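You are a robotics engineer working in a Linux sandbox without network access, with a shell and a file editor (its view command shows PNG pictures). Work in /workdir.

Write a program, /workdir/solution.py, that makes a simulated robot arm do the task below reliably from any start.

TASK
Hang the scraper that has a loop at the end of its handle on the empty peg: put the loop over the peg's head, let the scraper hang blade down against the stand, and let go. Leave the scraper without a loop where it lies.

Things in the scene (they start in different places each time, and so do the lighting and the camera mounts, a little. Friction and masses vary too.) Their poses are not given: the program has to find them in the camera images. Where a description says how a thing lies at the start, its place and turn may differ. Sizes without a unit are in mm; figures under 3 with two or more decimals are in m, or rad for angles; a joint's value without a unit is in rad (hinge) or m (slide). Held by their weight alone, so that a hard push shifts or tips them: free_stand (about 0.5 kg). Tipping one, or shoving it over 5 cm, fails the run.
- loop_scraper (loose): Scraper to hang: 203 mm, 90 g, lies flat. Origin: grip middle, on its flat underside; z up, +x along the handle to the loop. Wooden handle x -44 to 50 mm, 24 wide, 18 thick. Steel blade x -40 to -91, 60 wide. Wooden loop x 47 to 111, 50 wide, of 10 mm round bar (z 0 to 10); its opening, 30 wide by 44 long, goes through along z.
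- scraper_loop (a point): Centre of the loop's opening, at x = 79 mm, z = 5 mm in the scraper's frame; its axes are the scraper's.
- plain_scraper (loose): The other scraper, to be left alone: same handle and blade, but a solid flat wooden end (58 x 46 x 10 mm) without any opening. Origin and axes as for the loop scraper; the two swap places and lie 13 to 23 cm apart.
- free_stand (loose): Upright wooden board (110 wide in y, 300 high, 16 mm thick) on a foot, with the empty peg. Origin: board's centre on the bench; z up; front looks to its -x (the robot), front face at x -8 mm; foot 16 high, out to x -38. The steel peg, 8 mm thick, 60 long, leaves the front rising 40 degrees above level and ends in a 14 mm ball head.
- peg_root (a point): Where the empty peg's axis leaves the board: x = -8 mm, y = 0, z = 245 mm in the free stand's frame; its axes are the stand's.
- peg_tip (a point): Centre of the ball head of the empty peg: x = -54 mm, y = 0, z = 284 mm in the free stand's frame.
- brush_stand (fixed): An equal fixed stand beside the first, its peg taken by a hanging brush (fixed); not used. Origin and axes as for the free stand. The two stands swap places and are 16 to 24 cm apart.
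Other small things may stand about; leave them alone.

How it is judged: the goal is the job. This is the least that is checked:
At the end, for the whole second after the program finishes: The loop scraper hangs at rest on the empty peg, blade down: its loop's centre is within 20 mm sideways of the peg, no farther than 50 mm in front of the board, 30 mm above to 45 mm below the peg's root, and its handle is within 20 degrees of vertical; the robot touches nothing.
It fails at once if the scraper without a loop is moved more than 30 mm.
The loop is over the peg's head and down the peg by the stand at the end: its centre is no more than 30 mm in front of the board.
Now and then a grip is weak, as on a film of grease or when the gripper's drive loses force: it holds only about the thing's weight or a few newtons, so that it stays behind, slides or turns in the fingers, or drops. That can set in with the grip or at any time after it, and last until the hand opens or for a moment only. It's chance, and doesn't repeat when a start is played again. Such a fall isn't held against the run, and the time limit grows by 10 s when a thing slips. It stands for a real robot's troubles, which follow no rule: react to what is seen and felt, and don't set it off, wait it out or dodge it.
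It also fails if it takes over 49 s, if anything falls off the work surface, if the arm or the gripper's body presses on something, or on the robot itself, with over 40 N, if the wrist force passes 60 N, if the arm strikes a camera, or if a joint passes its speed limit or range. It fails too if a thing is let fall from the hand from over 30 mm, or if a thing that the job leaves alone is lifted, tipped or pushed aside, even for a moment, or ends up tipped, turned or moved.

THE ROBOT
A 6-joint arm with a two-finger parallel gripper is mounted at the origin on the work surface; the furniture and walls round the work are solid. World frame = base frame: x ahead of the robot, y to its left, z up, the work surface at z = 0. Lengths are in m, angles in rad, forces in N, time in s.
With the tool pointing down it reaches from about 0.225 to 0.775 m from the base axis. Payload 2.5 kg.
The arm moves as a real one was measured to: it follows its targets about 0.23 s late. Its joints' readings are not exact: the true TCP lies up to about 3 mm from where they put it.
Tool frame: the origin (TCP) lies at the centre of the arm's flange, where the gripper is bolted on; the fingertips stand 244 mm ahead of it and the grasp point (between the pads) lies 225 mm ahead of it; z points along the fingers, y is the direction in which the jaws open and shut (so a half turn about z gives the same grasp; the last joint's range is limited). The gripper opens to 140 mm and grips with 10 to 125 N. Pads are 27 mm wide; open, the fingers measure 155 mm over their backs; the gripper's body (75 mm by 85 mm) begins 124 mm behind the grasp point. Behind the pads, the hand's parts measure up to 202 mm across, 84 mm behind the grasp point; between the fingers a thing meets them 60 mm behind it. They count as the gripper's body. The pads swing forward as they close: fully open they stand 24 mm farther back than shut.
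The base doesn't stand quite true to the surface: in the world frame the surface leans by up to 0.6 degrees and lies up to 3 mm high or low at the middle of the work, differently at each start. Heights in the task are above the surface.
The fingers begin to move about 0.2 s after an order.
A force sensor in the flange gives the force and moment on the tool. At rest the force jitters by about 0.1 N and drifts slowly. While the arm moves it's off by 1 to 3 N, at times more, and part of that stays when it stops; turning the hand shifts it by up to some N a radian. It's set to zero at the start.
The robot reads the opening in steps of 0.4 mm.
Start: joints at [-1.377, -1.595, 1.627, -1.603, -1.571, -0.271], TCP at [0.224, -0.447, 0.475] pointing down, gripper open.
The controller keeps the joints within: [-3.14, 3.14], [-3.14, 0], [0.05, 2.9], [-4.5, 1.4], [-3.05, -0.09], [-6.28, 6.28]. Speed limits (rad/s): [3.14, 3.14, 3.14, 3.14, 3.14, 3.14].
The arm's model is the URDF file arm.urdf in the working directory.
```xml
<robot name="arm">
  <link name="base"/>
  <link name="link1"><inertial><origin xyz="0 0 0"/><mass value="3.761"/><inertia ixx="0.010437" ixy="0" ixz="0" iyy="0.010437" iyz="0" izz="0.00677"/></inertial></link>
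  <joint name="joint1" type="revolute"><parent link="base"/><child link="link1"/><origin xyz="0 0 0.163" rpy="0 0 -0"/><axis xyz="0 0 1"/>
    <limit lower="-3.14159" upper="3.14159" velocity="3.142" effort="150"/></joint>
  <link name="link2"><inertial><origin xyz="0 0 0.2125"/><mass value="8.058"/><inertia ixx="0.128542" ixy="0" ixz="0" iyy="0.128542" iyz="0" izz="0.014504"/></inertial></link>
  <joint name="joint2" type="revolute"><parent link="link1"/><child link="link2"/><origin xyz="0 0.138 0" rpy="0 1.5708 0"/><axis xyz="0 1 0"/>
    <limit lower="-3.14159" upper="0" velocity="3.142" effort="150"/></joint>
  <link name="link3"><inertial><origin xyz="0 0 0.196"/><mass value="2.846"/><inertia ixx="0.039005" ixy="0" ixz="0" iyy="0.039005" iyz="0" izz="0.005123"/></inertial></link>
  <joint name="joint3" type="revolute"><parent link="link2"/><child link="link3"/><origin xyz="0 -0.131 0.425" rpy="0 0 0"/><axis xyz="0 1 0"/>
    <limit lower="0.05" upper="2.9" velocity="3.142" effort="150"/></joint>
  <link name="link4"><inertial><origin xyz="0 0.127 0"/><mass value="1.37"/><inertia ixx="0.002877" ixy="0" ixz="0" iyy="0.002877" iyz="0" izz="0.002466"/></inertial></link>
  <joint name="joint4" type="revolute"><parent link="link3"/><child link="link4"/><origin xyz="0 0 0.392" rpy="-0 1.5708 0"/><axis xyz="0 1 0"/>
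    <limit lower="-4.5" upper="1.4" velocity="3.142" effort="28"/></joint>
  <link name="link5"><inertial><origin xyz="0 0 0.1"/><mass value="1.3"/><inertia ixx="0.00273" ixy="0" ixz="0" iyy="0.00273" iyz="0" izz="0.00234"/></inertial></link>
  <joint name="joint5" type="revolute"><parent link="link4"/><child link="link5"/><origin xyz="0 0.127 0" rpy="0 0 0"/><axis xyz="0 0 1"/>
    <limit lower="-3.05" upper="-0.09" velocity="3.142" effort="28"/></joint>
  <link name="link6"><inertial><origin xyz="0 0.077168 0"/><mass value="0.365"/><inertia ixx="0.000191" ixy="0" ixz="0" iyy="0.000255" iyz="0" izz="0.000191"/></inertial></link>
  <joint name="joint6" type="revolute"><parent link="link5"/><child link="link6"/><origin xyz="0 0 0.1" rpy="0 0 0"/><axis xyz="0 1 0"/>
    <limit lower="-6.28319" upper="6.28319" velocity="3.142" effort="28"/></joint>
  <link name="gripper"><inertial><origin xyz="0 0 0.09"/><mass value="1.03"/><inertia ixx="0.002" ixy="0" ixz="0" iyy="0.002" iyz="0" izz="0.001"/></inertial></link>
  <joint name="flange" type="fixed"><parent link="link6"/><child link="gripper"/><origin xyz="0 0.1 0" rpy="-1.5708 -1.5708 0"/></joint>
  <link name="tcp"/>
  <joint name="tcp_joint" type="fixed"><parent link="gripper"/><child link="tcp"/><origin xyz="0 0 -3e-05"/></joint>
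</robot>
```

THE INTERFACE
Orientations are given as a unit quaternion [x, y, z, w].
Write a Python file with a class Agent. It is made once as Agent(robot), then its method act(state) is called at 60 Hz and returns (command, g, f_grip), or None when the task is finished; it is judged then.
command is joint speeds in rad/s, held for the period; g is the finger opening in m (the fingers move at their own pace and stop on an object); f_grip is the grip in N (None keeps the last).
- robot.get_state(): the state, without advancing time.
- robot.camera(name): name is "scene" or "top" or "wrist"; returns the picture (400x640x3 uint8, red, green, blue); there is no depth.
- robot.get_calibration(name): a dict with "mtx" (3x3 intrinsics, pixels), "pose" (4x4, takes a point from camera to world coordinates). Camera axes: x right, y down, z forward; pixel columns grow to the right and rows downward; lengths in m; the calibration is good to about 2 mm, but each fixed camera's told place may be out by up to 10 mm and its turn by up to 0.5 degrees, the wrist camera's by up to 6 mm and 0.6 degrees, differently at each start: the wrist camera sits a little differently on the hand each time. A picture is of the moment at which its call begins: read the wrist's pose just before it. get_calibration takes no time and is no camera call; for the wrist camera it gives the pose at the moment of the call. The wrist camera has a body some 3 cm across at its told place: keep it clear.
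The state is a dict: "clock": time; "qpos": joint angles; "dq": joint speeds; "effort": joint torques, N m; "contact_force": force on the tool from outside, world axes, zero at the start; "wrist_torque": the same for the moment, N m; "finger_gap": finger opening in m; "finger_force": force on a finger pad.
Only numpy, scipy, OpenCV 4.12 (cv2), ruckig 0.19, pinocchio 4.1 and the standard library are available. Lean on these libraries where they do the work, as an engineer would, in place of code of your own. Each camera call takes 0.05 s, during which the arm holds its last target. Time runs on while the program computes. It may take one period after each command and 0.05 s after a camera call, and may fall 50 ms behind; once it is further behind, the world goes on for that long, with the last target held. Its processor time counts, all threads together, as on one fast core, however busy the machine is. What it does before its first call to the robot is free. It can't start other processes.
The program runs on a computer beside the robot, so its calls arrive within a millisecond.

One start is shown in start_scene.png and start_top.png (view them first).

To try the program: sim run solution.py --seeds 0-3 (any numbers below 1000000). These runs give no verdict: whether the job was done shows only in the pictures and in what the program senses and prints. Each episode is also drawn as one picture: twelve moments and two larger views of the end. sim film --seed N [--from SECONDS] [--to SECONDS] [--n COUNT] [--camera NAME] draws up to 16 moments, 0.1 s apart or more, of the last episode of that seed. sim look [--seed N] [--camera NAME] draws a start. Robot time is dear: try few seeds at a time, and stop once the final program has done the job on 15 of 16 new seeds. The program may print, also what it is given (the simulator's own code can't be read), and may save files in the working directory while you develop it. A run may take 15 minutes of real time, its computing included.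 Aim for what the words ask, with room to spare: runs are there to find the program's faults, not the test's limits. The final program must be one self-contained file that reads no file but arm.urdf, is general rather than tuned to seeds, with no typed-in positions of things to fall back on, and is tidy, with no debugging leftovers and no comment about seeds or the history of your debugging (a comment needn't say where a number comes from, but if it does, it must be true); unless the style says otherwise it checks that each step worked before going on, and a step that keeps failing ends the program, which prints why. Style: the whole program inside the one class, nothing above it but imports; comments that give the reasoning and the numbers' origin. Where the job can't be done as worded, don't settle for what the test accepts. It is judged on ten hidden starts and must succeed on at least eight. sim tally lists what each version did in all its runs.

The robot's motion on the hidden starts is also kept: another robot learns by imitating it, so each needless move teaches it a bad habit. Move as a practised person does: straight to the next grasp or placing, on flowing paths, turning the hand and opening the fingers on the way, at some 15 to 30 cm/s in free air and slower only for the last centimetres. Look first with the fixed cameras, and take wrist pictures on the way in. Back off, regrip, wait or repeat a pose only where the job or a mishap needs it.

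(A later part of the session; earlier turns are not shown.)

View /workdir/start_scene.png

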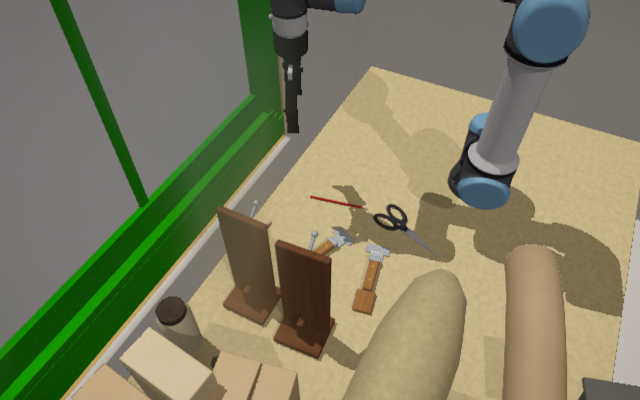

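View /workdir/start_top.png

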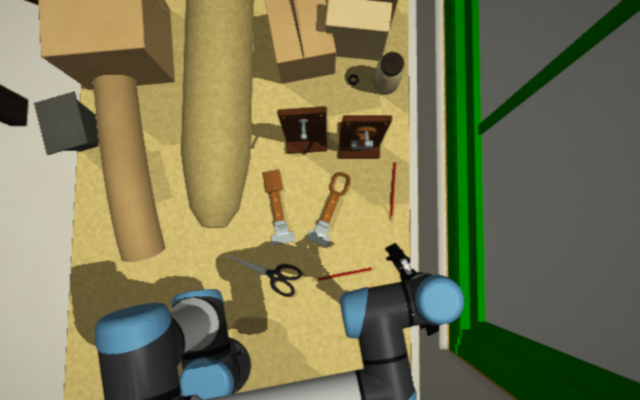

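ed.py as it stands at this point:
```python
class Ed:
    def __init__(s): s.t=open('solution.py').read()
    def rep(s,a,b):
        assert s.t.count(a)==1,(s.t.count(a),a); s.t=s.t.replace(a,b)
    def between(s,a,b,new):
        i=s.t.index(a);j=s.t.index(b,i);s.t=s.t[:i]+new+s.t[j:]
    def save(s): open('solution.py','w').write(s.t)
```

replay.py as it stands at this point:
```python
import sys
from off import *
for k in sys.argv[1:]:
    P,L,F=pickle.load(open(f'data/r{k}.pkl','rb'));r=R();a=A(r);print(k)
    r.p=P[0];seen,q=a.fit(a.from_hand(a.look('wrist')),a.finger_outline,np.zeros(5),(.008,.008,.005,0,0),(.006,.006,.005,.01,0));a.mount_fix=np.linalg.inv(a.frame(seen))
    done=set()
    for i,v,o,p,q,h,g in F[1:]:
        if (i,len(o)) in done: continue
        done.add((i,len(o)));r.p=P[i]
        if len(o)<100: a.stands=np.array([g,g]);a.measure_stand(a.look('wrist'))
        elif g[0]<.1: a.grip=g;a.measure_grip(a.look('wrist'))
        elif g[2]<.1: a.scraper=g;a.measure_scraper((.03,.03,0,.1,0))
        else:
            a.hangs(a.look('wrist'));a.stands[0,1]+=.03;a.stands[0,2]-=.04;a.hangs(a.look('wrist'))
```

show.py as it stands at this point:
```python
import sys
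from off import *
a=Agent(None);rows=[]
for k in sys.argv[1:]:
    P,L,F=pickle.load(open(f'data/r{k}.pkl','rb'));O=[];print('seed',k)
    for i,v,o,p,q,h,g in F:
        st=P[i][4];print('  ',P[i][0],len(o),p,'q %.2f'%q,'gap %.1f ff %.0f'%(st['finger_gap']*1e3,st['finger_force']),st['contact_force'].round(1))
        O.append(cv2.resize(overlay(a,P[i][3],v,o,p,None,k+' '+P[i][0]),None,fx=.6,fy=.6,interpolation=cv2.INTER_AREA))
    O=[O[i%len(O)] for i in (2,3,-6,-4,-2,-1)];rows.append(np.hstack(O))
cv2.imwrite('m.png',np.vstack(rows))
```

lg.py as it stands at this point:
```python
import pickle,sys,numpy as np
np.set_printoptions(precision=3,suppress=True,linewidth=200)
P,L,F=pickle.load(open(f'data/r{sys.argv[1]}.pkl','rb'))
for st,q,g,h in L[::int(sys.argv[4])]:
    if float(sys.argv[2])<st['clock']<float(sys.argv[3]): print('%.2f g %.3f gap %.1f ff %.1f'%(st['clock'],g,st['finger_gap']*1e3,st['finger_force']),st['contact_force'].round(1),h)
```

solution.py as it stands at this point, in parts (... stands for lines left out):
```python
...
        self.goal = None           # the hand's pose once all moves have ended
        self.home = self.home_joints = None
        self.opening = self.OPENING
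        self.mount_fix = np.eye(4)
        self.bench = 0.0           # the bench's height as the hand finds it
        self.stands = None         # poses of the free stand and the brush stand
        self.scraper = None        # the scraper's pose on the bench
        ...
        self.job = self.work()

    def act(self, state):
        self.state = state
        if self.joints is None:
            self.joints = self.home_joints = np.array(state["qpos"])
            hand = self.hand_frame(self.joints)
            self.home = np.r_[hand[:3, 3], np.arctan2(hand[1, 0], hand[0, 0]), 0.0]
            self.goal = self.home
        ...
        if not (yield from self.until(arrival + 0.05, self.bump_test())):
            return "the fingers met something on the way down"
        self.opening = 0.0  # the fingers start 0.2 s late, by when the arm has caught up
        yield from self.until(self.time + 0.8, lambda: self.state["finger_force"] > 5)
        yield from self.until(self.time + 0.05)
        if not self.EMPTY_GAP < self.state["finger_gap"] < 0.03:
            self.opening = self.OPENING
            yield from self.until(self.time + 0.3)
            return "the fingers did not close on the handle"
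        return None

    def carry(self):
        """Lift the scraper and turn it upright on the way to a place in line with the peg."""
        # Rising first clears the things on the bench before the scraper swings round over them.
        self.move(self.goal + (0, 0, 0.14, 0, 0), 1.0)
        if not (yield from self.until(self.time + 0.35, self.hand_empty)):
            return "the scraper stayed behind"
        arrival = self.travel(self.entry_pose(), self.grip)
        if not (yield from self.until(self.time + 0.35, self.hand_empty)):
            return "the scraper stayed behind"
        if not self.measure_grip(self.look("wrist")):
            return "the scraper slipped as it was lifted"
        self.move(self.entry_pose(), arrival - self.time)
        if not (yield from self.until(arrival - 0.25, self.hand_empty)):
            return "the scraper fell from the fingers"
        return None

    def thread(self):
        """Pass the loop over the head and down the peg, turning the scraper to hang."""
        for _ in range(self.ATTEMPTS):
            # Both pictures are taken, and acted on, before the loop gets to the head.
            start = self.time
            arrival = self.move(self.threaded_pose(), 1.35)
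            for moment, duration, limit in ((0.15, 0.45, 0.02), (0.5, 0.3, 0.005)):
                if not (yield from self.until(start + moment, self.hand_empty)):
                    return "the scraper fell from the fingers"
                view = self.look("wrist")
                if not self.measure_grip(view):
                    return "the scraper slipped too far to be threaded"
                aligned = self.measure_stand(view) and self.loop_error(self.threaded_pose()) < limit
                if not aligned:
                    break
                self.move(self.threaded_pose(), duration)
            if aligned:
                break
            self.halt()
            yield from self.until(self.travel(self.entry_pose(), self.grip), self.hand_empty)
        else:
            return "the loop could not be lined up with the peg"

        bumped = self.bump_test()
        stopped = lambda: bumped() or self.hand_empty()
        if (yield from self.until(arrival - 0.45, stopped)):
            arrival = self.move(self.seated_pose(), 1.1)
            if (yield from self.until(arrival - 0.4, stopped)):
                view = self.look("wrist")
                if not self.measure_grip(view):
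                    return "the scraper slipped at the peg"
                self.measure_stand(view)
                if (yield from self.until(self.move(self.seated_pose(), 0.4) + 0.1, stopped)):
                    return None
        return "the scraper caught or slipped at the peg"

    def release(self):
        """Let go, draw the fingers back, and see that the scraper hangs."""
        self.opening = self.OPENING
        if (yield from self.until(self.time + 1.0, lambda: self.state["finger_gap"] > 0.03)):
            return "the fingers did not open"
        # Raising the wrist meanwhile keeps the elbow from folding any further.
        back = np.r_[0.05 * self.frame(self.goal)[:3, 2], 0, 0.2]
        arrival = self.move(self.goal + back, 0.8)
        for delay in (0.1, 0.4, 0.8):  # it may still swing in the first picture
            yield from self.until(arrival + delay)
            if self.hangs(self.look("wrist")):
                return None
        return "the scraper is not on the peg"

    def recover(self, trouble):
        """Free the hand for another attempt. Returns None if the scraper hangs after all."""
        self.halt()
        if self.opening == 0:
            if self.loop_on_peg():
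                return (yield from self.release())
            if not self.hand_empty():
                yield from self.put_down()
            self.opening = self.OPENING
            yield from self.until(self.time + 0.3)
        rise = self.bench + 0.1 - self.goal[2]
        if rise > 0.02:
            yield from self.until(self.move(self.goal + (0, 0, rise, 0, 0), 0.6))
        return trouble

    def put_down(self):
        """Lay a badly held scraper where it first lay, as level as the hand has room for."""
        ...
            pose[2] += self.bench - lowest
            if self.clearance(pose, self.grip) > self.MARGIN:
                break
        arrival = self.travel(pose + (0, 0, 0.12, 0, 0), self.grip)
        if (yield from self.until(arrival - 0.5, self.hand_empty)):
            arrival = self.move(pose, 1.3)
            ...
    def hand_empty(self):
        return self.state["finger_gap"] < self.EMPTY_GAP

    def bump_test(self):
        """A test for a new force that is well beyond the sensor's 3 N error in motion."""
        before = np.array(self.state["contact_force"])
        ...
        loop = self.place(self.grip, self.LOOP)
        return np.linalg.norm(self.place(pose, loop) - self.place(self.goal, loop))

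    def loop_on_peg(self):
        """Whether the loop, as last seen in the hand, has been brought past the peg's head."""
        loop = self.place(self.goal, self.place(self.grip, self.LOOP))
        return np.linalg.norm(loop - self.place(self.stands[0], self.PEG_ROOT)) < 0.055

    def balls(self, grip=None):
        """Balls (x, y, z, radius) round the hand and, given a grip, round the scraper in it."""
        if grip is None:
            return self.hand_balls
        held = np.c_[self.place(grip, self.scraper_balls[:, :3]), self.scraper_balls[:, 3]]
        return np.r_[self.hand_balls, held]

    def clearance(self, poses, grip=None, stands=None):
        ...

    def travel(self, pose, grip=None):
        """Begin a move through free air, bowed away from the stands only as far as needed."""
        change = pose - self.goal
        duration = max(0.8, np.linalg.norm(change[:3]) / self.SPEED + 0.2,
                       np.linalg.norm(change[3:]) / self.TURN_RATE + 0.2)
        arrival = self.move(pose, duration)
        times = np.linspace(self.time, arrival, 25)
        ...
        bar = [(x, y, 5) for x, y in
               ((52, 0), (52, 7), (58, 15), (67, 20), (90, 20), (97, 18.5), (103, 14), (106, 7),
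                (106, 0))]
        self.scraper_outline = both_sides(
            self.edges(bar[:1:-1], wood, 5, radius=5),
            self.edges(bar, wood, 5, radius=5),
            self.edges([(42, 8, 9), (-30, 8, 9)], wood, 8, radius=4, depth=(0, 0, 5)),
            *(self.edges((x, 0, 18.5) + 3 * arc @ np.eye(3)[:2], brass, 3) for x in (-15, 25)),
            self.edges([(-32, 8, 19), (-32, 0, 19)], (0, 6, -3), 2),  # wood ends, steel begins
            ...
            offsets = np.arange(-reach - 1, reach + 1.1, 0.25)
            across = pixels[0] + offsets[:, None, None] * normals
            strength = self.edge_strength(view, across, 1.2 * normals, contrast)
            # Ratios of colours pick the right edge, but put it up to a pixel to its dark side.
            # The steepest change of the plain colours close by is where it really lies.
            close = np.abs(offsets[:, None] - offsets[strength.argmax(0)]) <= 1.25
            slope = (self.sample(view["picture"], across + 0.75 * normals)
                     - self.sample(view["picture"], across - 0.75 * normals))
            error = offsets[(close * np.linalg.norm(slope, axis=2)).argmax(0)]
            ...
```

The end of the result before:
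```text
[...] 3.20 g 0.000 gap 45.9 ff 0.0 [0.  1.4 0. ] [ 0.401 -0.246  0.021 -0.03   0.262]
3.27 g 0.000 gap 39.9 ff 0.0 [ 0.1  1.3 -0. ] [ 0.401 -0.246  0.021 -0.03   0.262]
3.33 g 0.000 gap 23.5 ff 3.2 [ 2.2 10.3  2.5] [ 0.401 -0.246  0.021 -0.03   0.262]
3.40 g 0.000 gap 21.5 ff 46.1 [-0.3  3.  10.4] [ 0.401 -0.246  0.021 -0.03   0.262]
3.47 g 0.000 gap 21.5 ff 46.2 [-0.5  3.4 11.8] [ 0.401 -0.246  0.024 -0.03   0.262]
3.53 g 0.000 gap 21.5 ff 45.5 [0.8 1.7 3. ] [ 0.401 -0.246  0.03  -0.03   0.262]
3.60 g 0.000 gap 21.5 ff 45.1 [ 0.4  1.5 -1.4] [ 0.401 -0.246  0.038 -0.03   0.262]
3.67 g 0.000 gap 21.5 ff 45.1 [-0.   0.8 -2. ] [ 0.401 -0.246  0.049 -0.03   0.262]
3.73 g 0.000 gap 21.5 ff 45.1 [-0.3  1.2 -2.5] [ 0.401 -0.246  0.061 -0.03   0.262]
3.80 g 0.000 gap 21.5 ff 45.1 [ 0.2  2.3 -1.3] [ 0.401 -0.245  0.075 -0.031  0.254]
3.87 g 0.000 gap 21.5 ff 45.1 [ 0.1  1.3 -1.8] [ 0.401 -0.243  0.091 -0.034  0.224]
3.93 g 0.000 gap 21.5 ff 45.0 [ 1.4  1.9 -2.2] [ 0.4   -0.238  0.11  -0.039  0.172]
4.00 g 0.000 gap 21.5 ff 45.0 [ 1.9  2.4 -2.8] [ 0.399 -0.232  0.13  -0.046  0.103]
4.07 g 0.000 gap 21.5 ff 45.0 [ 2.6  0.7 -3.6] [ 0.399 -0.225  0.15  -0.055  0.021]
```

```bash
cd /workdir; python3 - <<'E'
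from ed import Ed
e=Ed()
e.rep("""            # Ratios of colours pick the right edge, but put it up to a pixel to its dark side.
            # The steepest change of the plain colours close by is where it really lies.
            close = np.abs(offsets[:, None] - offsets[strength.argmax(0)]) <= 1.25
""","""            # Ratios of colours put an edge up to a pixel to its dark side. For dark things, whose
            # edges no shadow outdoes, take the steepest change of the plain colours close by.
            close = (np.abs(offsets[:, None] - offsets[strength.argmax(0)])
                     <= 1.25 * (contrast[:, 0] < 0))
""")
e.t=e.t.replace("wood, 5, radius=5","wood, 5, radius=4.4").replace("wood, 8, radius=4","wood, 8, radius=3.4")
e.rep("        self.scraper_outline = both_sides(","        # In the pictures the wood's colour ends 0.6 mm short of its true edge.\n        self.scraper_outline = both_sides(")
e.between("    def carry(self):","    def release(self):",'''    def carry(self):
        """Lift the scraper and turn it upright on the way to a place in line with the peg."""
        # Rising first clears the things on the bench before the scraper swings round over them.
        self.move(self.goal + (0, 0, 0.14, 0, 0), 1.0)
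        if not (yield from self.until(self.time + 0.35, self.grip_failed)):
            return "the grip did not hold"
        arrival = self.travel(self.entry_pose(), self.grip)
        if not (yield from self.until(self.time + 0.25, self.grip_failed)):
            return "the grip did not hold"
        if not self.measure_grip(self.look("wrist")):
            return "the scraper slipped as it was lifted"
        self.move(self.entry_pose(), arrival - self.time)
        if not (yield from self.until(arrival - 0.25, self.grip_failed)):
            return "the grip failed on the way"
        return None

    def thread(self):
        """Pass the loop over the head and down the peg, turning the scraper to hang."""
        for _ in range(self.ATTEMPTS):
            if (yield from self.pass_over_head()):
                break
            # Something slipped or is out of line: stop, and see how things stand.
            self.halt()
            yield from self.until(self.time + self.LAG, self.grip_failed)
            view = self.look("wrist")
            if not self.measure_grip(view) or self.grip_failed():
                return "the scraper slipped at the peg"
            self.measure_stand(view)
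            if self.loop_on_peg():
                self.move(self.seated_pose(), 1.1)
                break
            yield from self.back_off()
            yield from self.until(self.travel(self.entry_pose(), self.grip) - 0.25, self.grip_failed)
        else:
            return "the loop could not be lined up with the peg"
        # From here on the peg catches the scraper, whatever the grip does.
        end = max(start + duration for start, duration, *_ in self.moves)
        if not (yield from self.until(end + 0.05, self.bump_test())):
            self.halt()
        return None

    def pass_over_head(self):
        """One flowing try. Returns whether the loop is over the head and on its way down."""
        start, force, bumped = self.time, self.state["finger_force"], self.bump_test()

        def upset():
            return bumped() or self.grip_failed() or self.state["finger_force"] < 0.5 * force

        self.move(self.threaded_pose(), 1.35)
        # The loop gets to the head at 0.8 s, so both pictures' corrections must be done by then.
        for moment, duration, limit in ((0.15, 0.45, 0.025), (0.5, 0.3, 0.01)):
            if not (yield from self.until(start + moment, upset)):
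                return False
            view = self.look("wrist")
            if not (self.measure_grip(view) and self.measure_stand(view)):
                return False
            pose = self.threaded_pose()
            if self.loop_error(pose) > limit:
                return False
            self.move(pose, duration)
        if not (yield from self.until(start + 0.9, upset)):
            return False
        arrival = self.move(self.seated_pose(), 1.1)
        if not (yield from self.until(start + 1.3, upset)):
            return False
        view = self.look("wrist")
        if not (self.measure_grip(view) and self.measure_stand(view) and self.loop_on_peg()):
            return False
        self.move(self.seated_pose(), arrival - self.time)
        return True

    def back_off(self):
        """If the loop is beside or under the peg, draw it straight out from the board."""
        stand = self.frame(self.stands[0])
        bar = self.place(self.goal, self.place(self.grip, self.LOOP_BAR))
        x, y, z = (bar - stand[:3, 3]) @ stand[:3, :3] - self.PEG_TIP
        if x > -0.02 and np.hypot(y, z) < 0.1:
            pose = self.goal - np.r_[(x + 0.035) * stand[:3, 0], 0, 0]
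            yield from self.until(self.move(pose, 0.7) - 0.25)

''')
e.rep("""            if not self.hand_empty():
                yield from self.put_down()""","""            if self.state["finger_gap"] > self.EMPTY_GAP:
                self.measure_grip(self.look("wrist"))
                yield from self.back_off()
                yield from self.put_down()""")
e.between("        arrival = self.travel(pose + (0, 0, 0.12","    def bump_test",'''        if np.abs(pose - self.goal)[[0, 1, 3]] @ (1, 1, 0.1) > 0.04:  # no longer over that place
            arrival = self.travel(pose + (0, 0, 0.12, 0, 0), self.grip)
            yield from self.until(arrival - 0.5, self.hand_empty)
        if not self.hand_empty():
            arrival = self.move(pose, 1.2)
            if (yield from self.until(arrival - 0.6, self.hand_empty)):
                yield from self.until(arrival, self.bump_test())
        self.halt()

    def hand_empty(self):
        return self.state["finger_gap"] < self.EMPTY_GAP

    def grip_failed(self):
        """The scraper is gone, or the fingers have lost their force for more than a moment."""
        return self.hand_empty() or self.state["clock"] - self.last_firm > 0.3

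''')
e.rep('if self.state["finger_gap"] > self.EMPTY_GAP:','if not self.hand_empty():')
e.rep("        self.state = state\n","        self.state = state\n        if state[\"finger_force\"] > self.FIRM:\n            self.last_firm = state[\"clock\"]\n")
e.rep("        self.mount_fix = np.eye(4)\n","        self.last_firm = 0.0       # when the fingers last pressed firmly\n        self.mount_fix = np.eye(4)\n")
e.rep("    HOVER = ","    FIRM = 10.0                   # a weak grip gives only a few newtons\n    HOVER = ")
e.rep('self.state["finger_force"] > 5)','self.state["finger_force"] > self.FIRM)')
e.rep('if not self.EMPTY_GAP < self.state["finger_gap"] < 0.03:','if self.grip_failed() or self.state["finger_gap"] > 0.03:')
e.rep("did not close on the handle","did not close firmly on the handle")
e.between("    def loop_on_peg","    def balls",'''    def loop_on_peg(self):
        """Whether the peg, below its head, passes through the loop as last seen in the hand."""
        scraper = self.hand_frame(np.array(self.state["qpos"])) @ self.frame(self.grip)
        ends = self.place(self.stands[0], np.array([self.PEG_ROOT, self.PEG_TIP]))
        root, tip = (ends - scraper[:3, 3]) @ scraper[:3, :3] - self.LOOP
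        if tip[2] <= max(0, root[2]) or root[2] > 0.01:
            return False
        x, y, _ = tip + (root - tip) * tip[2] / (tip[2] - root[2])
        return abs(x) < 0.027 and abs(y) < 0.02  # out to the middle of the loop's bar

''')
e.rep("""max(0.8, np.linalg.norm(change[:3]) / self.SPEED + 0.2,
                       np.linalg.norm(change[3:]) / self.TURN_RATE + 0.2)""","""max(0.8, np.linalg.norm(change[:3]) / self.SPEED + 0.2,
                       np.linalg.norm(change[3:] * (1, 1.5)) / self.TURN_RATE + 0.2)""")
e.rep("        change = pose - self.goal\n","        change = pose - self.goal\n        # Pitching counts for more than turning, since it swings the whole wrist.\n")
e.save()
E
OMP_NUM_THREADS=1 python3 replay.py 2 3
cat >> wrap.txt <<'E'
Logged=Agent
class Agent(Logged):
    t0=None
    def act(s,st):
        o=super().act(st)
        if o is None or DROP is None: return o
        if s.t0 is None and st['finger_force']>10: s.t0=st['clock']
        if s.t0 and DROP<st['clock']-s.t0<DROP+.25: return o[0],.034,o[2]
        return o
E
cat > go.sh <<'E'
for a in "$@"; do s=${a%%:*}; d=None; [[ $a == *:* ]] && d=${a##*:}; (cat solution.py wrap.txt; echo "SEED=$s;DROP=$d") > dev.py; sim run dev.py --seeds $s | grep -v '^1 run' | sed 's/(forces smoothed.*limit)//'; done
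E
bash go.sh 15 28 32:1.6 12:1.5
```

```text
2
   0.0 44 [-0.0039 -0.0017  0.0012 -0.0016  0.    ] q 1.00  4 ms
   1.7 150 [ 0.3952 -0.2451 -0.0032 -0.0196  0.    ] q 0.97  18 ms
   2.3 150 [ 0.3955 -0.2456 -0.0027 -0.0246  0.    ] q 1.00  17 ms
   4.1 150 [ 0.0005 -0.     -0.0249  0.0021 -0.2647] q 0.96  6 ms
   4.8 150 [ 0.001   0.0001 -0.0241  0.0019 -0.2631] q 0.95  5 ms
   4.8 88 [ 0.606  -0.1695  0.0003 -0.1558  0.    ] q 0.89  7 ms
   5.2 150 [ 0.0012  0.0004 -0.0237  0.001  -0.2644] q 0.90  5 ms
   5.2 88 [ 0.6059 -0.1704 -0.0036 -0.1158  0.    ] q 0.96  6 ms
   6.3 150 [ 0.0011  0.     -0.0233  0.0031 -0.2576] q 0.88  5 ms
   6.3 88 [ 0.6058 -0.17   -0.0026 -0.122   0.    ] q 0.96  7 ms
   8.1 150 [ 0.593  -0.1686  0.1551 -0.134  -1.5648] q 0.80  7 ms
   8.1 150 [ 0.5964 -0.141   0.1124 -0.1153 -1.6002] q 0.28  7 ms
3
   0.0 44 [ 0.0004 -0.0004  0.0045  0.003   0.    ] q 1.00  3 ms
   1.8 150 [ 0.4642 -0.2497 -0.0034 -2.9499  0.    ] q 0.92  18 ms
   2.4 150 [ 0.4645 -0.2496 -0.0033 -2.952   0.    ] q 0.99  18 ms
   4.2 150 [ 0.0006 -0.     -0.0303 -0.0011 -0.1829] q 0.98  6 ms
   6.4 150 [ 0.0016  0.0003 -0.0289 -0.0031 -0.1988] q 0.93  6 ms
   6.4 88 [ 0.6355 -0.3378 -0.0046  0.0446  0.    ] q 0.96  6 ms
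   6.8 150 [ 0.0021  0.0004 -0.0277 -0.0035 -0.2043] q 0.88  6 ms
   6.8 88 [ 0.6365 -0.3377 -0.0051  0.0444  0.    ] q 0.95  6 ms
   8.0 150 [ 0.0014 -0.     -0.0286  0.0001 -0.1919] q 0.84  7 ms
   8.0 88 [ 0.6368 -0.3377 -0.0084  0.0291  0.    ] q 0.83  7 ms
   9.7 150 [ 0.6275 -0.3379  0.1506  0.0252 -1.5594] q 0.60  6 ms
   9.7 150 [ 0.6202 -0.311   0.115   0.0055 -1.5806] q 0.19  7 ms
seed 15: ran (10.13 s)
  peaks : {'wrist_N': 13.73, 'joint_speed': 0.38}
  printed:
    The scraper hangs on the peg.
seed 15 drawn, picture: /workdir/pics/film_14_15.png
seed 28: ran (13.37 s, 0.07 s of it while the program computed)
  peaks : {'wrist_N': 13.64, 'joint_speed': 0.42}
  printed:
    4.4 s: the grip did not hold
    The scraper hangs on the peg.
seed 28 drawn, picture: /workdir/pics/film_15_28.png
seed 32: ran (17.03 s, 0.13 s of it while the program computed)
  peaks : {'wrist_N': 11.02, 'joint_speed': 0.35}
  printed:
    5.5 s: the scraper slipped at the peg
    9.3 s: the scraper with the loop is not to be seen
    12.4 s: the scraper with the loop is not to be seen
    15.6 s: the scraper with the loop is not to be seen
    Giving up after 4 attempts: the scraper with the loop is not to be seen
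seed 32 drawn, picture: /workdir/pics/film_16_32.png
seed 12: ran (12.36 s, 0.12 s of it while the program computed)
  peaks : {'wrist_N': 9.81, 'joint_speed': 0.56}
  printed:
    5.9 s: the grip failed on the way
    8.1 s: the wrist camera does not confirm the scraper
    9.5 s: the wrist camera does not confirm the scraper
    11.0 s: the wrist camera does not confirm the scraper
    Giving up after 4 attempts: the wrist camera does not confirm the scraper
seed 12 drawn, picture: /workdir/pics/film_17_12.png
```

View /workdir/pics/film_16_32.png

View /workdir/pics/film_17_12.png

View /workdir/pics/film_15_28.png

View /workdir/pics/film_14_15.png

```bash
cd /workdir; python3 show.py 15 28 32 12; python3 lg.py 28 2.8 7 6
```

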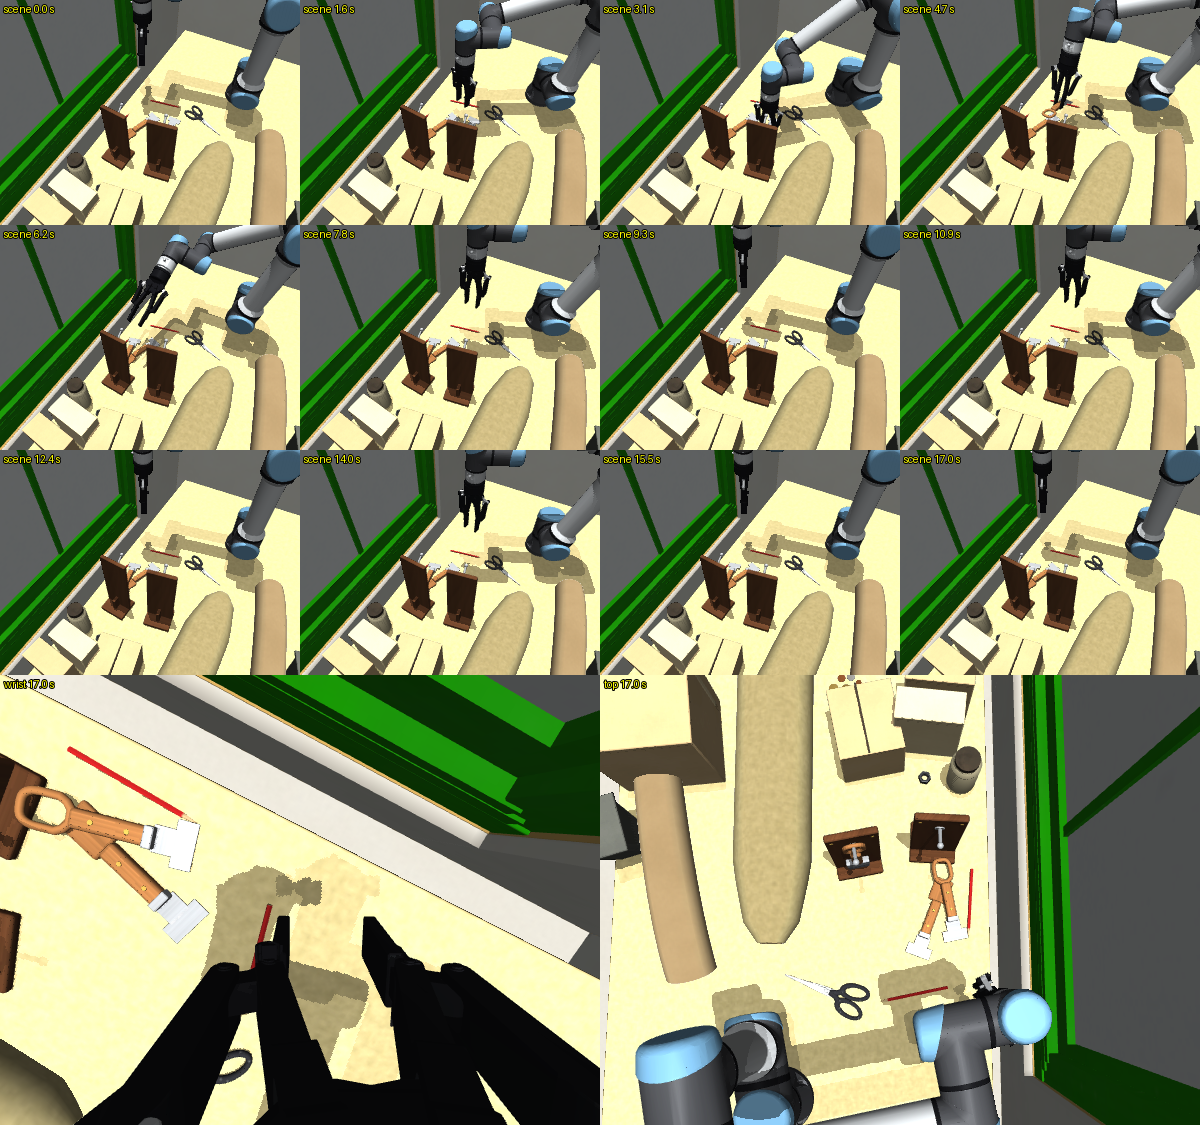

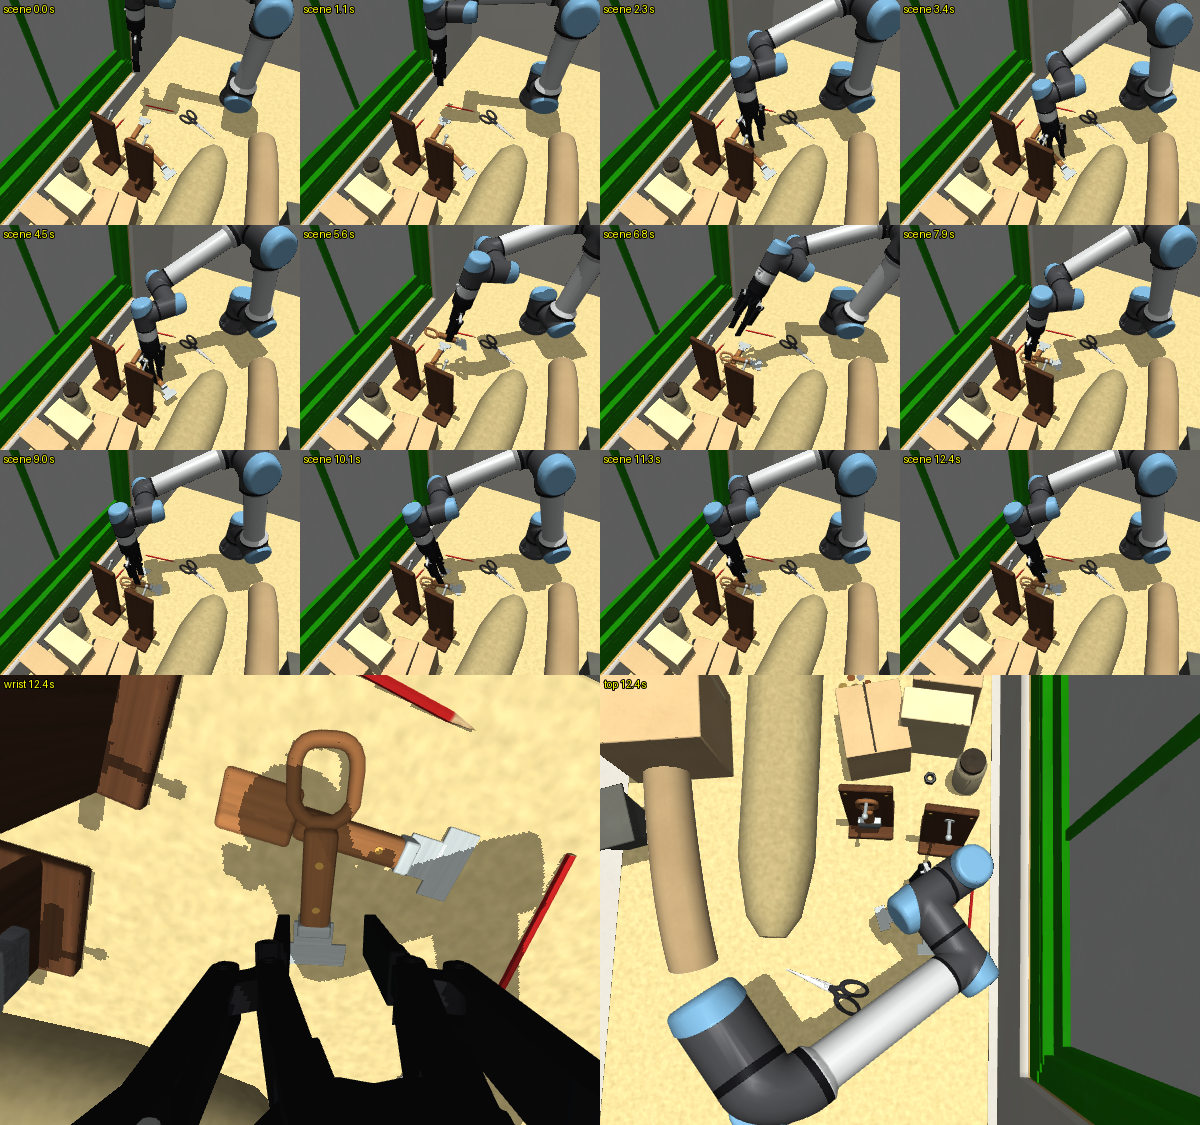

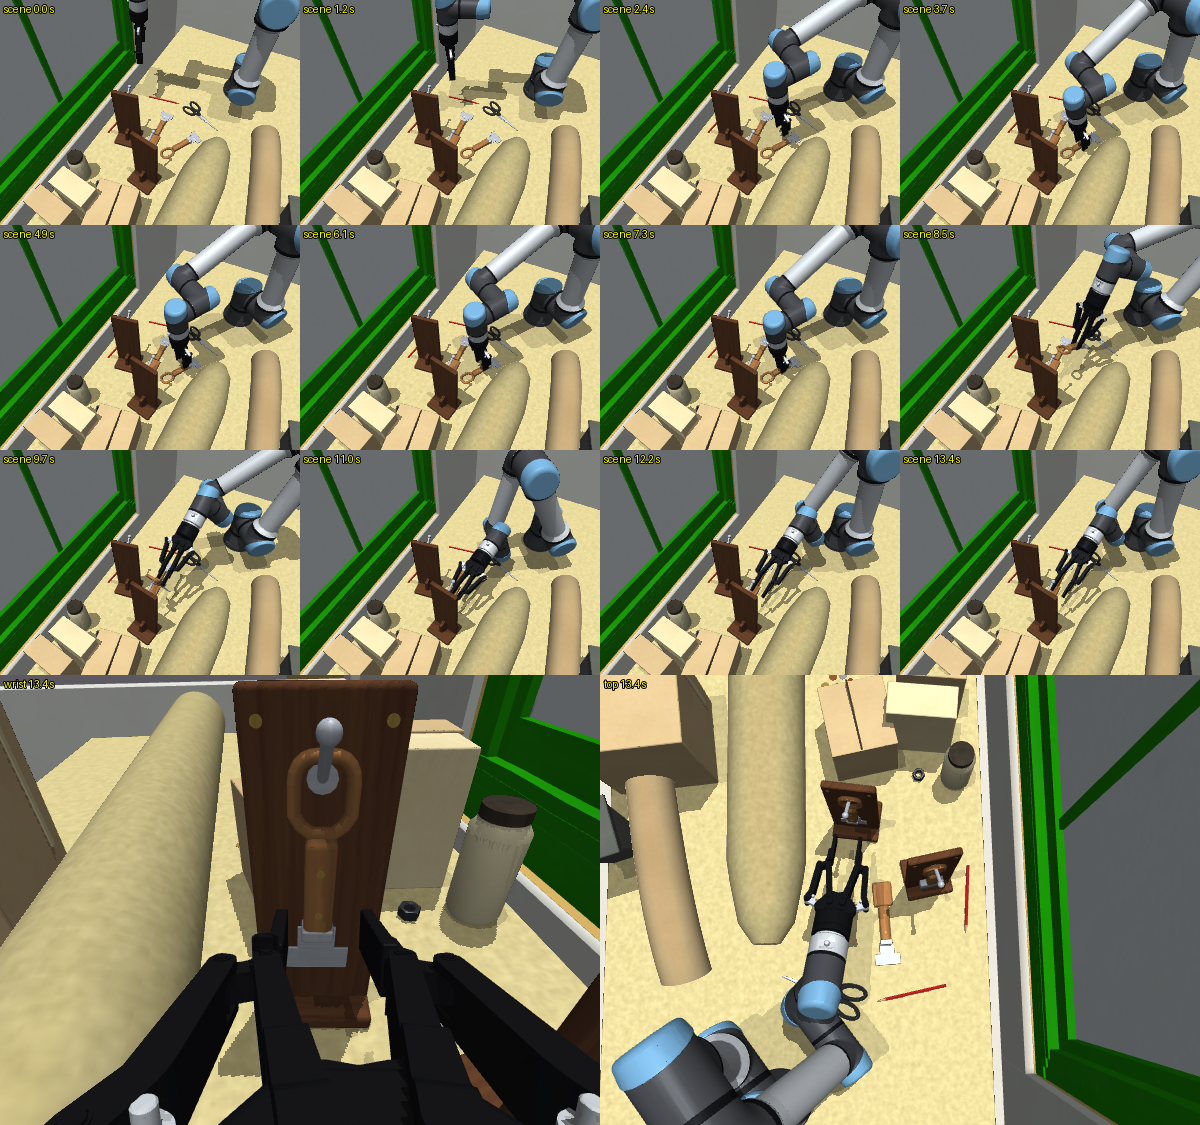

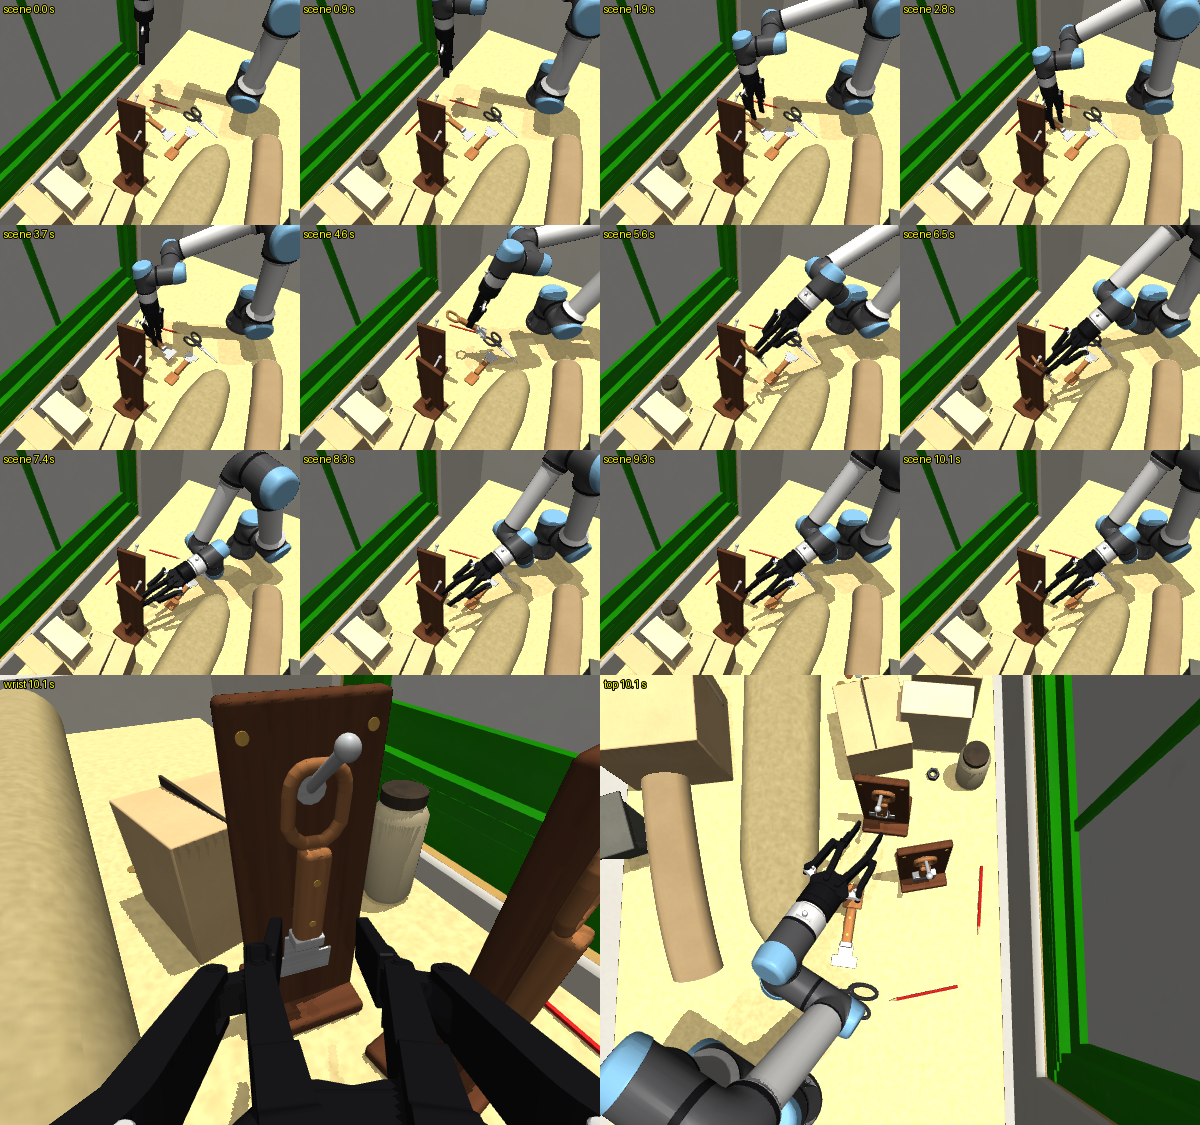

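```text
seed 15
   0.0 44 [0.0005 0.0052 0.0054 0.0021 0.    ] q 1.00 gap 140.0 ff 0 [0. 0. 0.]
   1.4 150 [ 0.3794 -0.2732 -0.0044 -1.7832  0.    ] q 0.88 gap 45.9 ff 0 [ 0.4 -1.5 -0.3]
   2.0 150 [ 0.3783 -0.2754 -0.0046 -1.7788  0.    ] q 1.00 gap 45.9 ff 0 [ 0.1 -1.8  1.6]
   3.7 150 [ 0.0005 -0.     -0.0256 -0.0028 -0.2431] q 0.97 gap 21.5 ff 45 [-0.6 -0.1  0.2]
   5.2 150 [ 0.0008  0.0001 -0.0251 -0.0026 -0.2565] q 0.95 gap 21.5 ff 45 [-0.8 -0.5 -2.1]
   5.2 88 [ 0.6724 -0.2268 -0.0043 -0.1046  0.    ] q 0.63 gap 21.5 ff 45 [-0.8 -0.5 -2.1]
   5.6 150 [ 0.0011 -0.     -0.0249 -0.0023 -0.2495] q 0.90 gap 21.5 ff 45 [-1.1  0.  -2.7]
   5.6 88 [ 0.6628 -0.2273 -0.0045 -0.1193  0.    ] q 0.91 gap 21.5 ff 45 [-1.1  0.  -2.7]
   6.5 150 [ 0.0014 -0.0001 -0.0245 -0.0019 -0.2537] q 0.87 gap 21.5 ff 45 [-0.3 -0.4 -2.2]
   6.5 88 [ 0.6641 -0.2281 -0.0056 -0.1408  0.    ] q 0.90 gap 21.5 ff 45 [-0.3 -0.4 -2.2]
   8.4 150 [ 0.6503 -0.2283  0.1524 -0.1464 -1.5535] q 0.44 gap 45.9 ff 0 [-0.9 -0.7 -0.5]
   8.8 150 [ 0.6501 -0.2279  0.1533 -0.1352 -1.5626] q 0.46 gap 45.9 ff 0 [-0.9 -0.4 -1. ]
seed 28
   0.0 44 [0.0038 0.0019 0.     0.0021 0.    ] q 1.00 gap 140.0 ff 0 [0. 0. 0.]
   2.3 150 [ 0.4394 -0.1212  0.001  -0.5111  0.    ] q 1.00 gap 45.9 ff 0 [0.1 0.8 1.1]
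   2.9 150 [ 0.4394 -0.1209  0.0003 -0.5142  0.    ] q 1.00 gap 45.9 ff 0 [ 1.4  0.5 -0.1]
   5.3 150 [ 0.4392 -0.1213  0.0003 -0.5157  0.    ] q 0.99 gap 45.9 ff 0 [ 1.1  0.8 -0.2]
   6.0 150 [ 0.4392 -0.1212  0.0002 -0.5162  0.    ] q 0.99 gap 45.9 ff 0 [ 0.4 -0.1  0.4]
   7.7 150 [-0.0005 -0.0001 -0.0255 -0.0012 -0.1497] q 0.97 gap 21.1 ff 51 [ 0.8  0.2 -1.6]
   8.8 150 [ 0.0002  0.0001 -0.0244 -0.003  -0.1565] q 0.91 gap 21.1 ff 51 [-3.5  2.4 -1. ]
   8.8 88 [ 0.6524 -0.1885  0.0017 -0.12    0.    ] q 0.96 gap 21.1 ff 51 [-3.5  2.4 -1. ]
   9.2 150 [ 0.0004  0.0001 -0.0241 -0.004  -0.1574] q 0.90 gap 21.1 ff 51 [-3.5  0.9 -1.5]
   9.2 88 [ 0.6526 -0.1885  0.0021 -0.1209  0.    ] q 0.94 gap 21.1 ff 51 [-3.5  0.9 -1.5]
   10.1 150 [ 0.0002 -0.0001 -0.0242 -0.0001 -0.155 ] q 0.91 gap 21.1 ff 51 [-2.5  2.  -0.5]
   10.1 88 [ 0.6519 -0.1878  0.0017 -0.136   0.    ] q 0.89 gap 21.1 ff 51 [-2.5  2.  -0.5]
   12.0 150 [ 0.6407 -0.1866  0.1589 -0.1544 -1.5792] q 0.80 gap 45.9 ff 0 [-3.5  1.7 -0.6]
seed 32
   0.0 44 [ 0.0008  0.0007  0.0045 -0.0019  0.    ] q 1.00 gap 140.0 ff 0 [0. 0. 0.]
   1.8 150 [ 0.392  -0.2265 -0.0018  0.0258  0.    ] q 0.86 gap 45.9 ff 0 [-0.5  1.5 -1.1]
   2.4 150 [ 0.3914 -0.2292 -0.0012  0.0152  0.    ] q 1.00 gap 45.9 ff 0 [1.9 0.5 0.9]
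   4.1 150 [-0.0001 -0.0002 -0.0216 -0.0038 -0.0068] q 0.98 gap 21.5 ff 46 [ 3.1  0.1 -0.2]
   5.5 150 [ 0.009   0.001  -0.0288 -0.016   0.1304] q 0.16 gap 31.5 ff 0 [-1.8  1.1  0.7]
   5.5 150 [-0.0003  0.0014 -0.0088 -0.0236 -0.6643] q 0.24 gap 31.5 ff 0 [-1.8  1.1  0.7]
   5.5 150 [-0.0068 -0.0002 -0.0207 -0.0167 -0.1866] q 0.21 gap 19.9 ff 0 [-1.2  1.   0.2]
   5.5 150 [-0.0266 -0.0004 -0.0298  0.0056 -0.2486] q 0.17 gap 19.9 ff 0 [-1.2  1.   0.2]
seed 12
   0.0 44 [0.0022 0.0003 0.0057 0.0034 0.    ] q 1.00 gap 140.0 ff 0 [0. 0. 0.]
   2.2 150 [ 0.5247 -0.1816 -0.0008 -1.9754  0.    ] q 0.97 gap 45.9 ff 0 [ 0.5  2.1 -0.4]
   2.9 150 [ 0.5246 -0.1814 -0.0008 -1.9752  0.    ] q 0.99 gap 45.9 ff 0 [0.  2.2 0.3]
   4.5 150 [-0.0001 -0.0002 -0.0259 -0.0017 -0.261 ] q 0.96 gap 21.5 ff 46 [-0.3  1.6 -1.3]
   5.9 150 [-0.0072 -0.0003 -0.0235 -0.0013 -0.1953] q 0.12 gap 16.0 ff 0 [ 0.   0.5 -0.9]
   5.9 150 [ 0.0193 -0.001  -0.0189 -0.0104 -0.4815] q 0.25 gap 16.0 ff 0 [ 0.   0.5 -0.9]
   7.3 150 [ 0.4503 -0.3414  0.0013 -1.4397  0.    ] q 0.28 gap 45.9 ff 0 [-1.3  0.5  0.2]
   7.6 150 [ 0.4703 -0.3454 -0.0026 -1.5731  0.    ] q 0.17 gap 45.9 ff 0 [-0.4 -0.4  1.1]
   8.1 150 [ 0.4659 -0.3452 -0.0026 -1.5395  0.    ] q 0.18 gap 45.9 ff 0 [-0.9  0.4  0.5]
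   8.7 150 [ 0.4409 -0.3051 -0.0033 -1.265   0.    ] q 0.53 gap 45.9 ff 0 [-0.1  0.4  0.5]
   9.0 150 [ 0.4401 -0.3025 -0.006  -1.2609  0.    ] q 0.50 gap 45.9 ff 0 [-0.4 -0.   0.3]
   9.5 150 [ 0.44   -0.3016 -0.0065 -1.2612  0.    ] q 0.48 gap 45.9 ff 0 [-0.4 -0.   0.2]
   10.2 150 [ 0.4388 -0.3026 -0.0057 -1.2764  0.    ] q 0.49 gap 45.9 ff 0 [-0.2  0.5  0.1]
   10.6 150 [ 0.439  -0.3028 -0.0052 -1.2686  0.    ] q 0.45 gap 45.9 ff 0 [-0.4  0.3  0.8]
   11.0 150 [ 0.439  -0.303  -0.0048 -1.2701  0.    ] q 0.43 gap 45.9 ff 0 [-0.7 -0.2  0.3]
2.87 g 0.046 gap 45.9 ff 0.0 [0.9 0.9 0.2] [ 0.443 -0.123  0.063 -0.511  0.175]
3.02 g 0.046 gap 45.9 ff 0.0 [0.1 1.3 0.1] [ 0.443 -0.123  0.054 -0.511  0.175]
3.12 g 0.046 gap 45.9 ff 0.0 [ 0.7  0.8 -0.3] [ 0.443 -0.123  0.044 -0.512  0.175]
3.22 g 0.046 gap 45.9 ff 0.0 [1.2 1.5 0.7] [ 0.443 -0.123  0.036 -0.513  0.175]
3.32 g 0.046 gap 45.9 ff 0.0 [1.  0.  0.6] [ 0.443 -0.123  0.03  -0.513  0.175]
3.42 g 0.046 gap 45.9 ff 0.0 [1.2 0.3 0.1] [ 0.443 -0.123  0.026 -0.514  0.175]
3.52 g 0.046 gap 45.9 ff 0.0 [ 1.4  0.6 -0.2] [ 0.443 -0.123  0.024 -0.514  0.175]
3.62 g 0.000 gap 45.9 ff 0.0 [ 0.6  0.8 -0.4] [ 0.443 -0.123  0.024 -0.514  0.175]
3.72 g 0.000 gap 45.9 ff 0.0 [0.8 0.3 0.4] [ 0.443 -0.123  0.024 -0.514  0.175]
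3.82 g 0.000 gap 39.9 ff 0.0 [ 1.   0.1 -0.2] [ 0.443 -0.123  0.024 -0.514  0.175]
3.92 g 0.000 gap 21.5 ff 46.2 [-0.8  1.6 13.4] [ 0.443 -0.123  0.024 -0.514  0.175]
4.02 g 0.000 gap 21.5 ff 46.2 [-1.9  2.  14.1] [ 0.443 -0.123  0.027 -0.514  0.175]
4.12 g 0.000 gap 21.5 ff 45.0 [ 0.7 -0.1 -1.3] [ 0.443 -0.123  0.037 -0.514  0.175]
4.22 g 0.000 gap 23.5 ff 7.2 [ 0.8  0.8 -1.9] [ 0.443 -0.123  0.052 -0.514  0.175]
4.32 g 0.000 gap 23.5 ff 5.5 [-0.6 -0.6 -1.1] [ 0.443 -0.123  0.07  -0.514  0.174]
4.42 g 0.046 gap 3.6 ff 0.0 [ 1.4 -0.4 -1.1] [ 0.443 -0.123  0.085 -0.511  0.165]
4.52 g 0.046 gap 0.0 ff 0.0 [ 0.4 -0.2  0.9] [ 0.443 -0.123  0.085 -0.511  0.165]
4.62 g 0.046 gap 2.4 ff 0.0 [0.5 0.5 1.3] [ 0.443 -0.123  0.085 -0.511  0.165]
4.72 g 0.046 gap 26.3 ff 0.0 [ 0.5  0.8 -0. ] [ 0.443 -0.123  0.085 -0.511  0.165]
4.92 g 0.046 gap 45.9 ff 0.0 [ 0.2  1.  -0.7] [ 0.443 -0.123  0.086 -0.512  0.165]
5.02 g 0.046 gap 45.9 ff 0.0 [ 0.6 -0.  -0.6] [ 0.442 -0.123  0.087 -0.513  0.166]
5.12 g 0.046 gap 45.9 ff 0.0 [ 0.4  0.3 -0.4] [ 0.442 -0.123  0.09  -0.515  0.168]
5.22 g 0.046 gap 45.9 ff 0.0 [ 0.9  0.7 -0.2] [ 0.441 -0.123  0.093 -0.518  0.17 ]
5.32 g 0.046 gap 45.9 ff 0.0 [0.8 0.8 0.2] [ 0.441 -0.122  0.095 -0.52   0.172]
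5.47 g 0.046 gap 45.9 ff 0.0 [ 1.   0.5 -0.3] [ 0.44  -0.122  0.096 -0.521  0.173]
5.57 g 0.046 gap 45.9 ff 0.0 [ 1.1  0.5 -0.3] [ 0.441 -0.123  0.093 -0.521  0.174]
5.67 g 0.046 gap 45.9 ff 0.0 [1.2 0.5 0.3] [ 0.442 -0.123  0.087 -0.519  0.175]
5.77 g 0.046 gap 45.9 ff 0.0 [0.7 0.3 0.1] [ 0.442 -0.123  0.078 -0.517  0.175]
5.87 g 0.046 gap 45.9 ff 0.0 [0.4 0.2 0.3] [ 0.443 -0.123  0.069 -0.516  0.175]
6.02 g 0.046 gap 45.9 ff 0.0 [0.3 0.1 0.2] [ 0.443 -0.123  0.059 -0.516  0.175]
6.12 g 0.046 gap 45.9 ff 0.0 [0.5 0.6 0.3] [ 0.443 -0.123  0.05  -0.516  0.175]
6.22 g 0.046 gap 45.9 ff 0.0 [1.4 0.6 0.6] [ 0.443 -0.123  0.041 -0.516  0.175]
6.32 g 0.046 gap 45.9 ff 0.0 [ 0.4  1.1 -0.2] [ 0.443 -0.123  0.033 -0.516  0.175]
6.42 g 0.046 gap 45.9 ff 0.0 [0.7 0.6 0.8] [ 0.443 -0.123  0.028 -0.516  0.175]
6.52 g 0.046 gap 45.9 ff 0.0 [0.6 0.3 0.2] [ 0.443 -0.123  0.025 -0.516  0.175]
6.62 g 0.046 gap 45.9 ff 0.0 [1.1 0.8 0.1] [ 0.443 -0.123  0.024 -0.516  0.175]
6.72 g 0.000 gap 45.9 ff 0.0 [1.  0.3 0.3] [ 0.443 -0.123  0.024 -0.516  0.175]
6.82 g 0.000 gap 45.9 ff 0.0 [1.  0.  0.5] [ 0.443 -0.123  0.024 -0.516  0.175]
6.92 g 0.000 gap 31.9 ff 0.0 [0.5 0.5 0.5] [ 0.443 -0.123  0.024 -0.516  0.175]
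```

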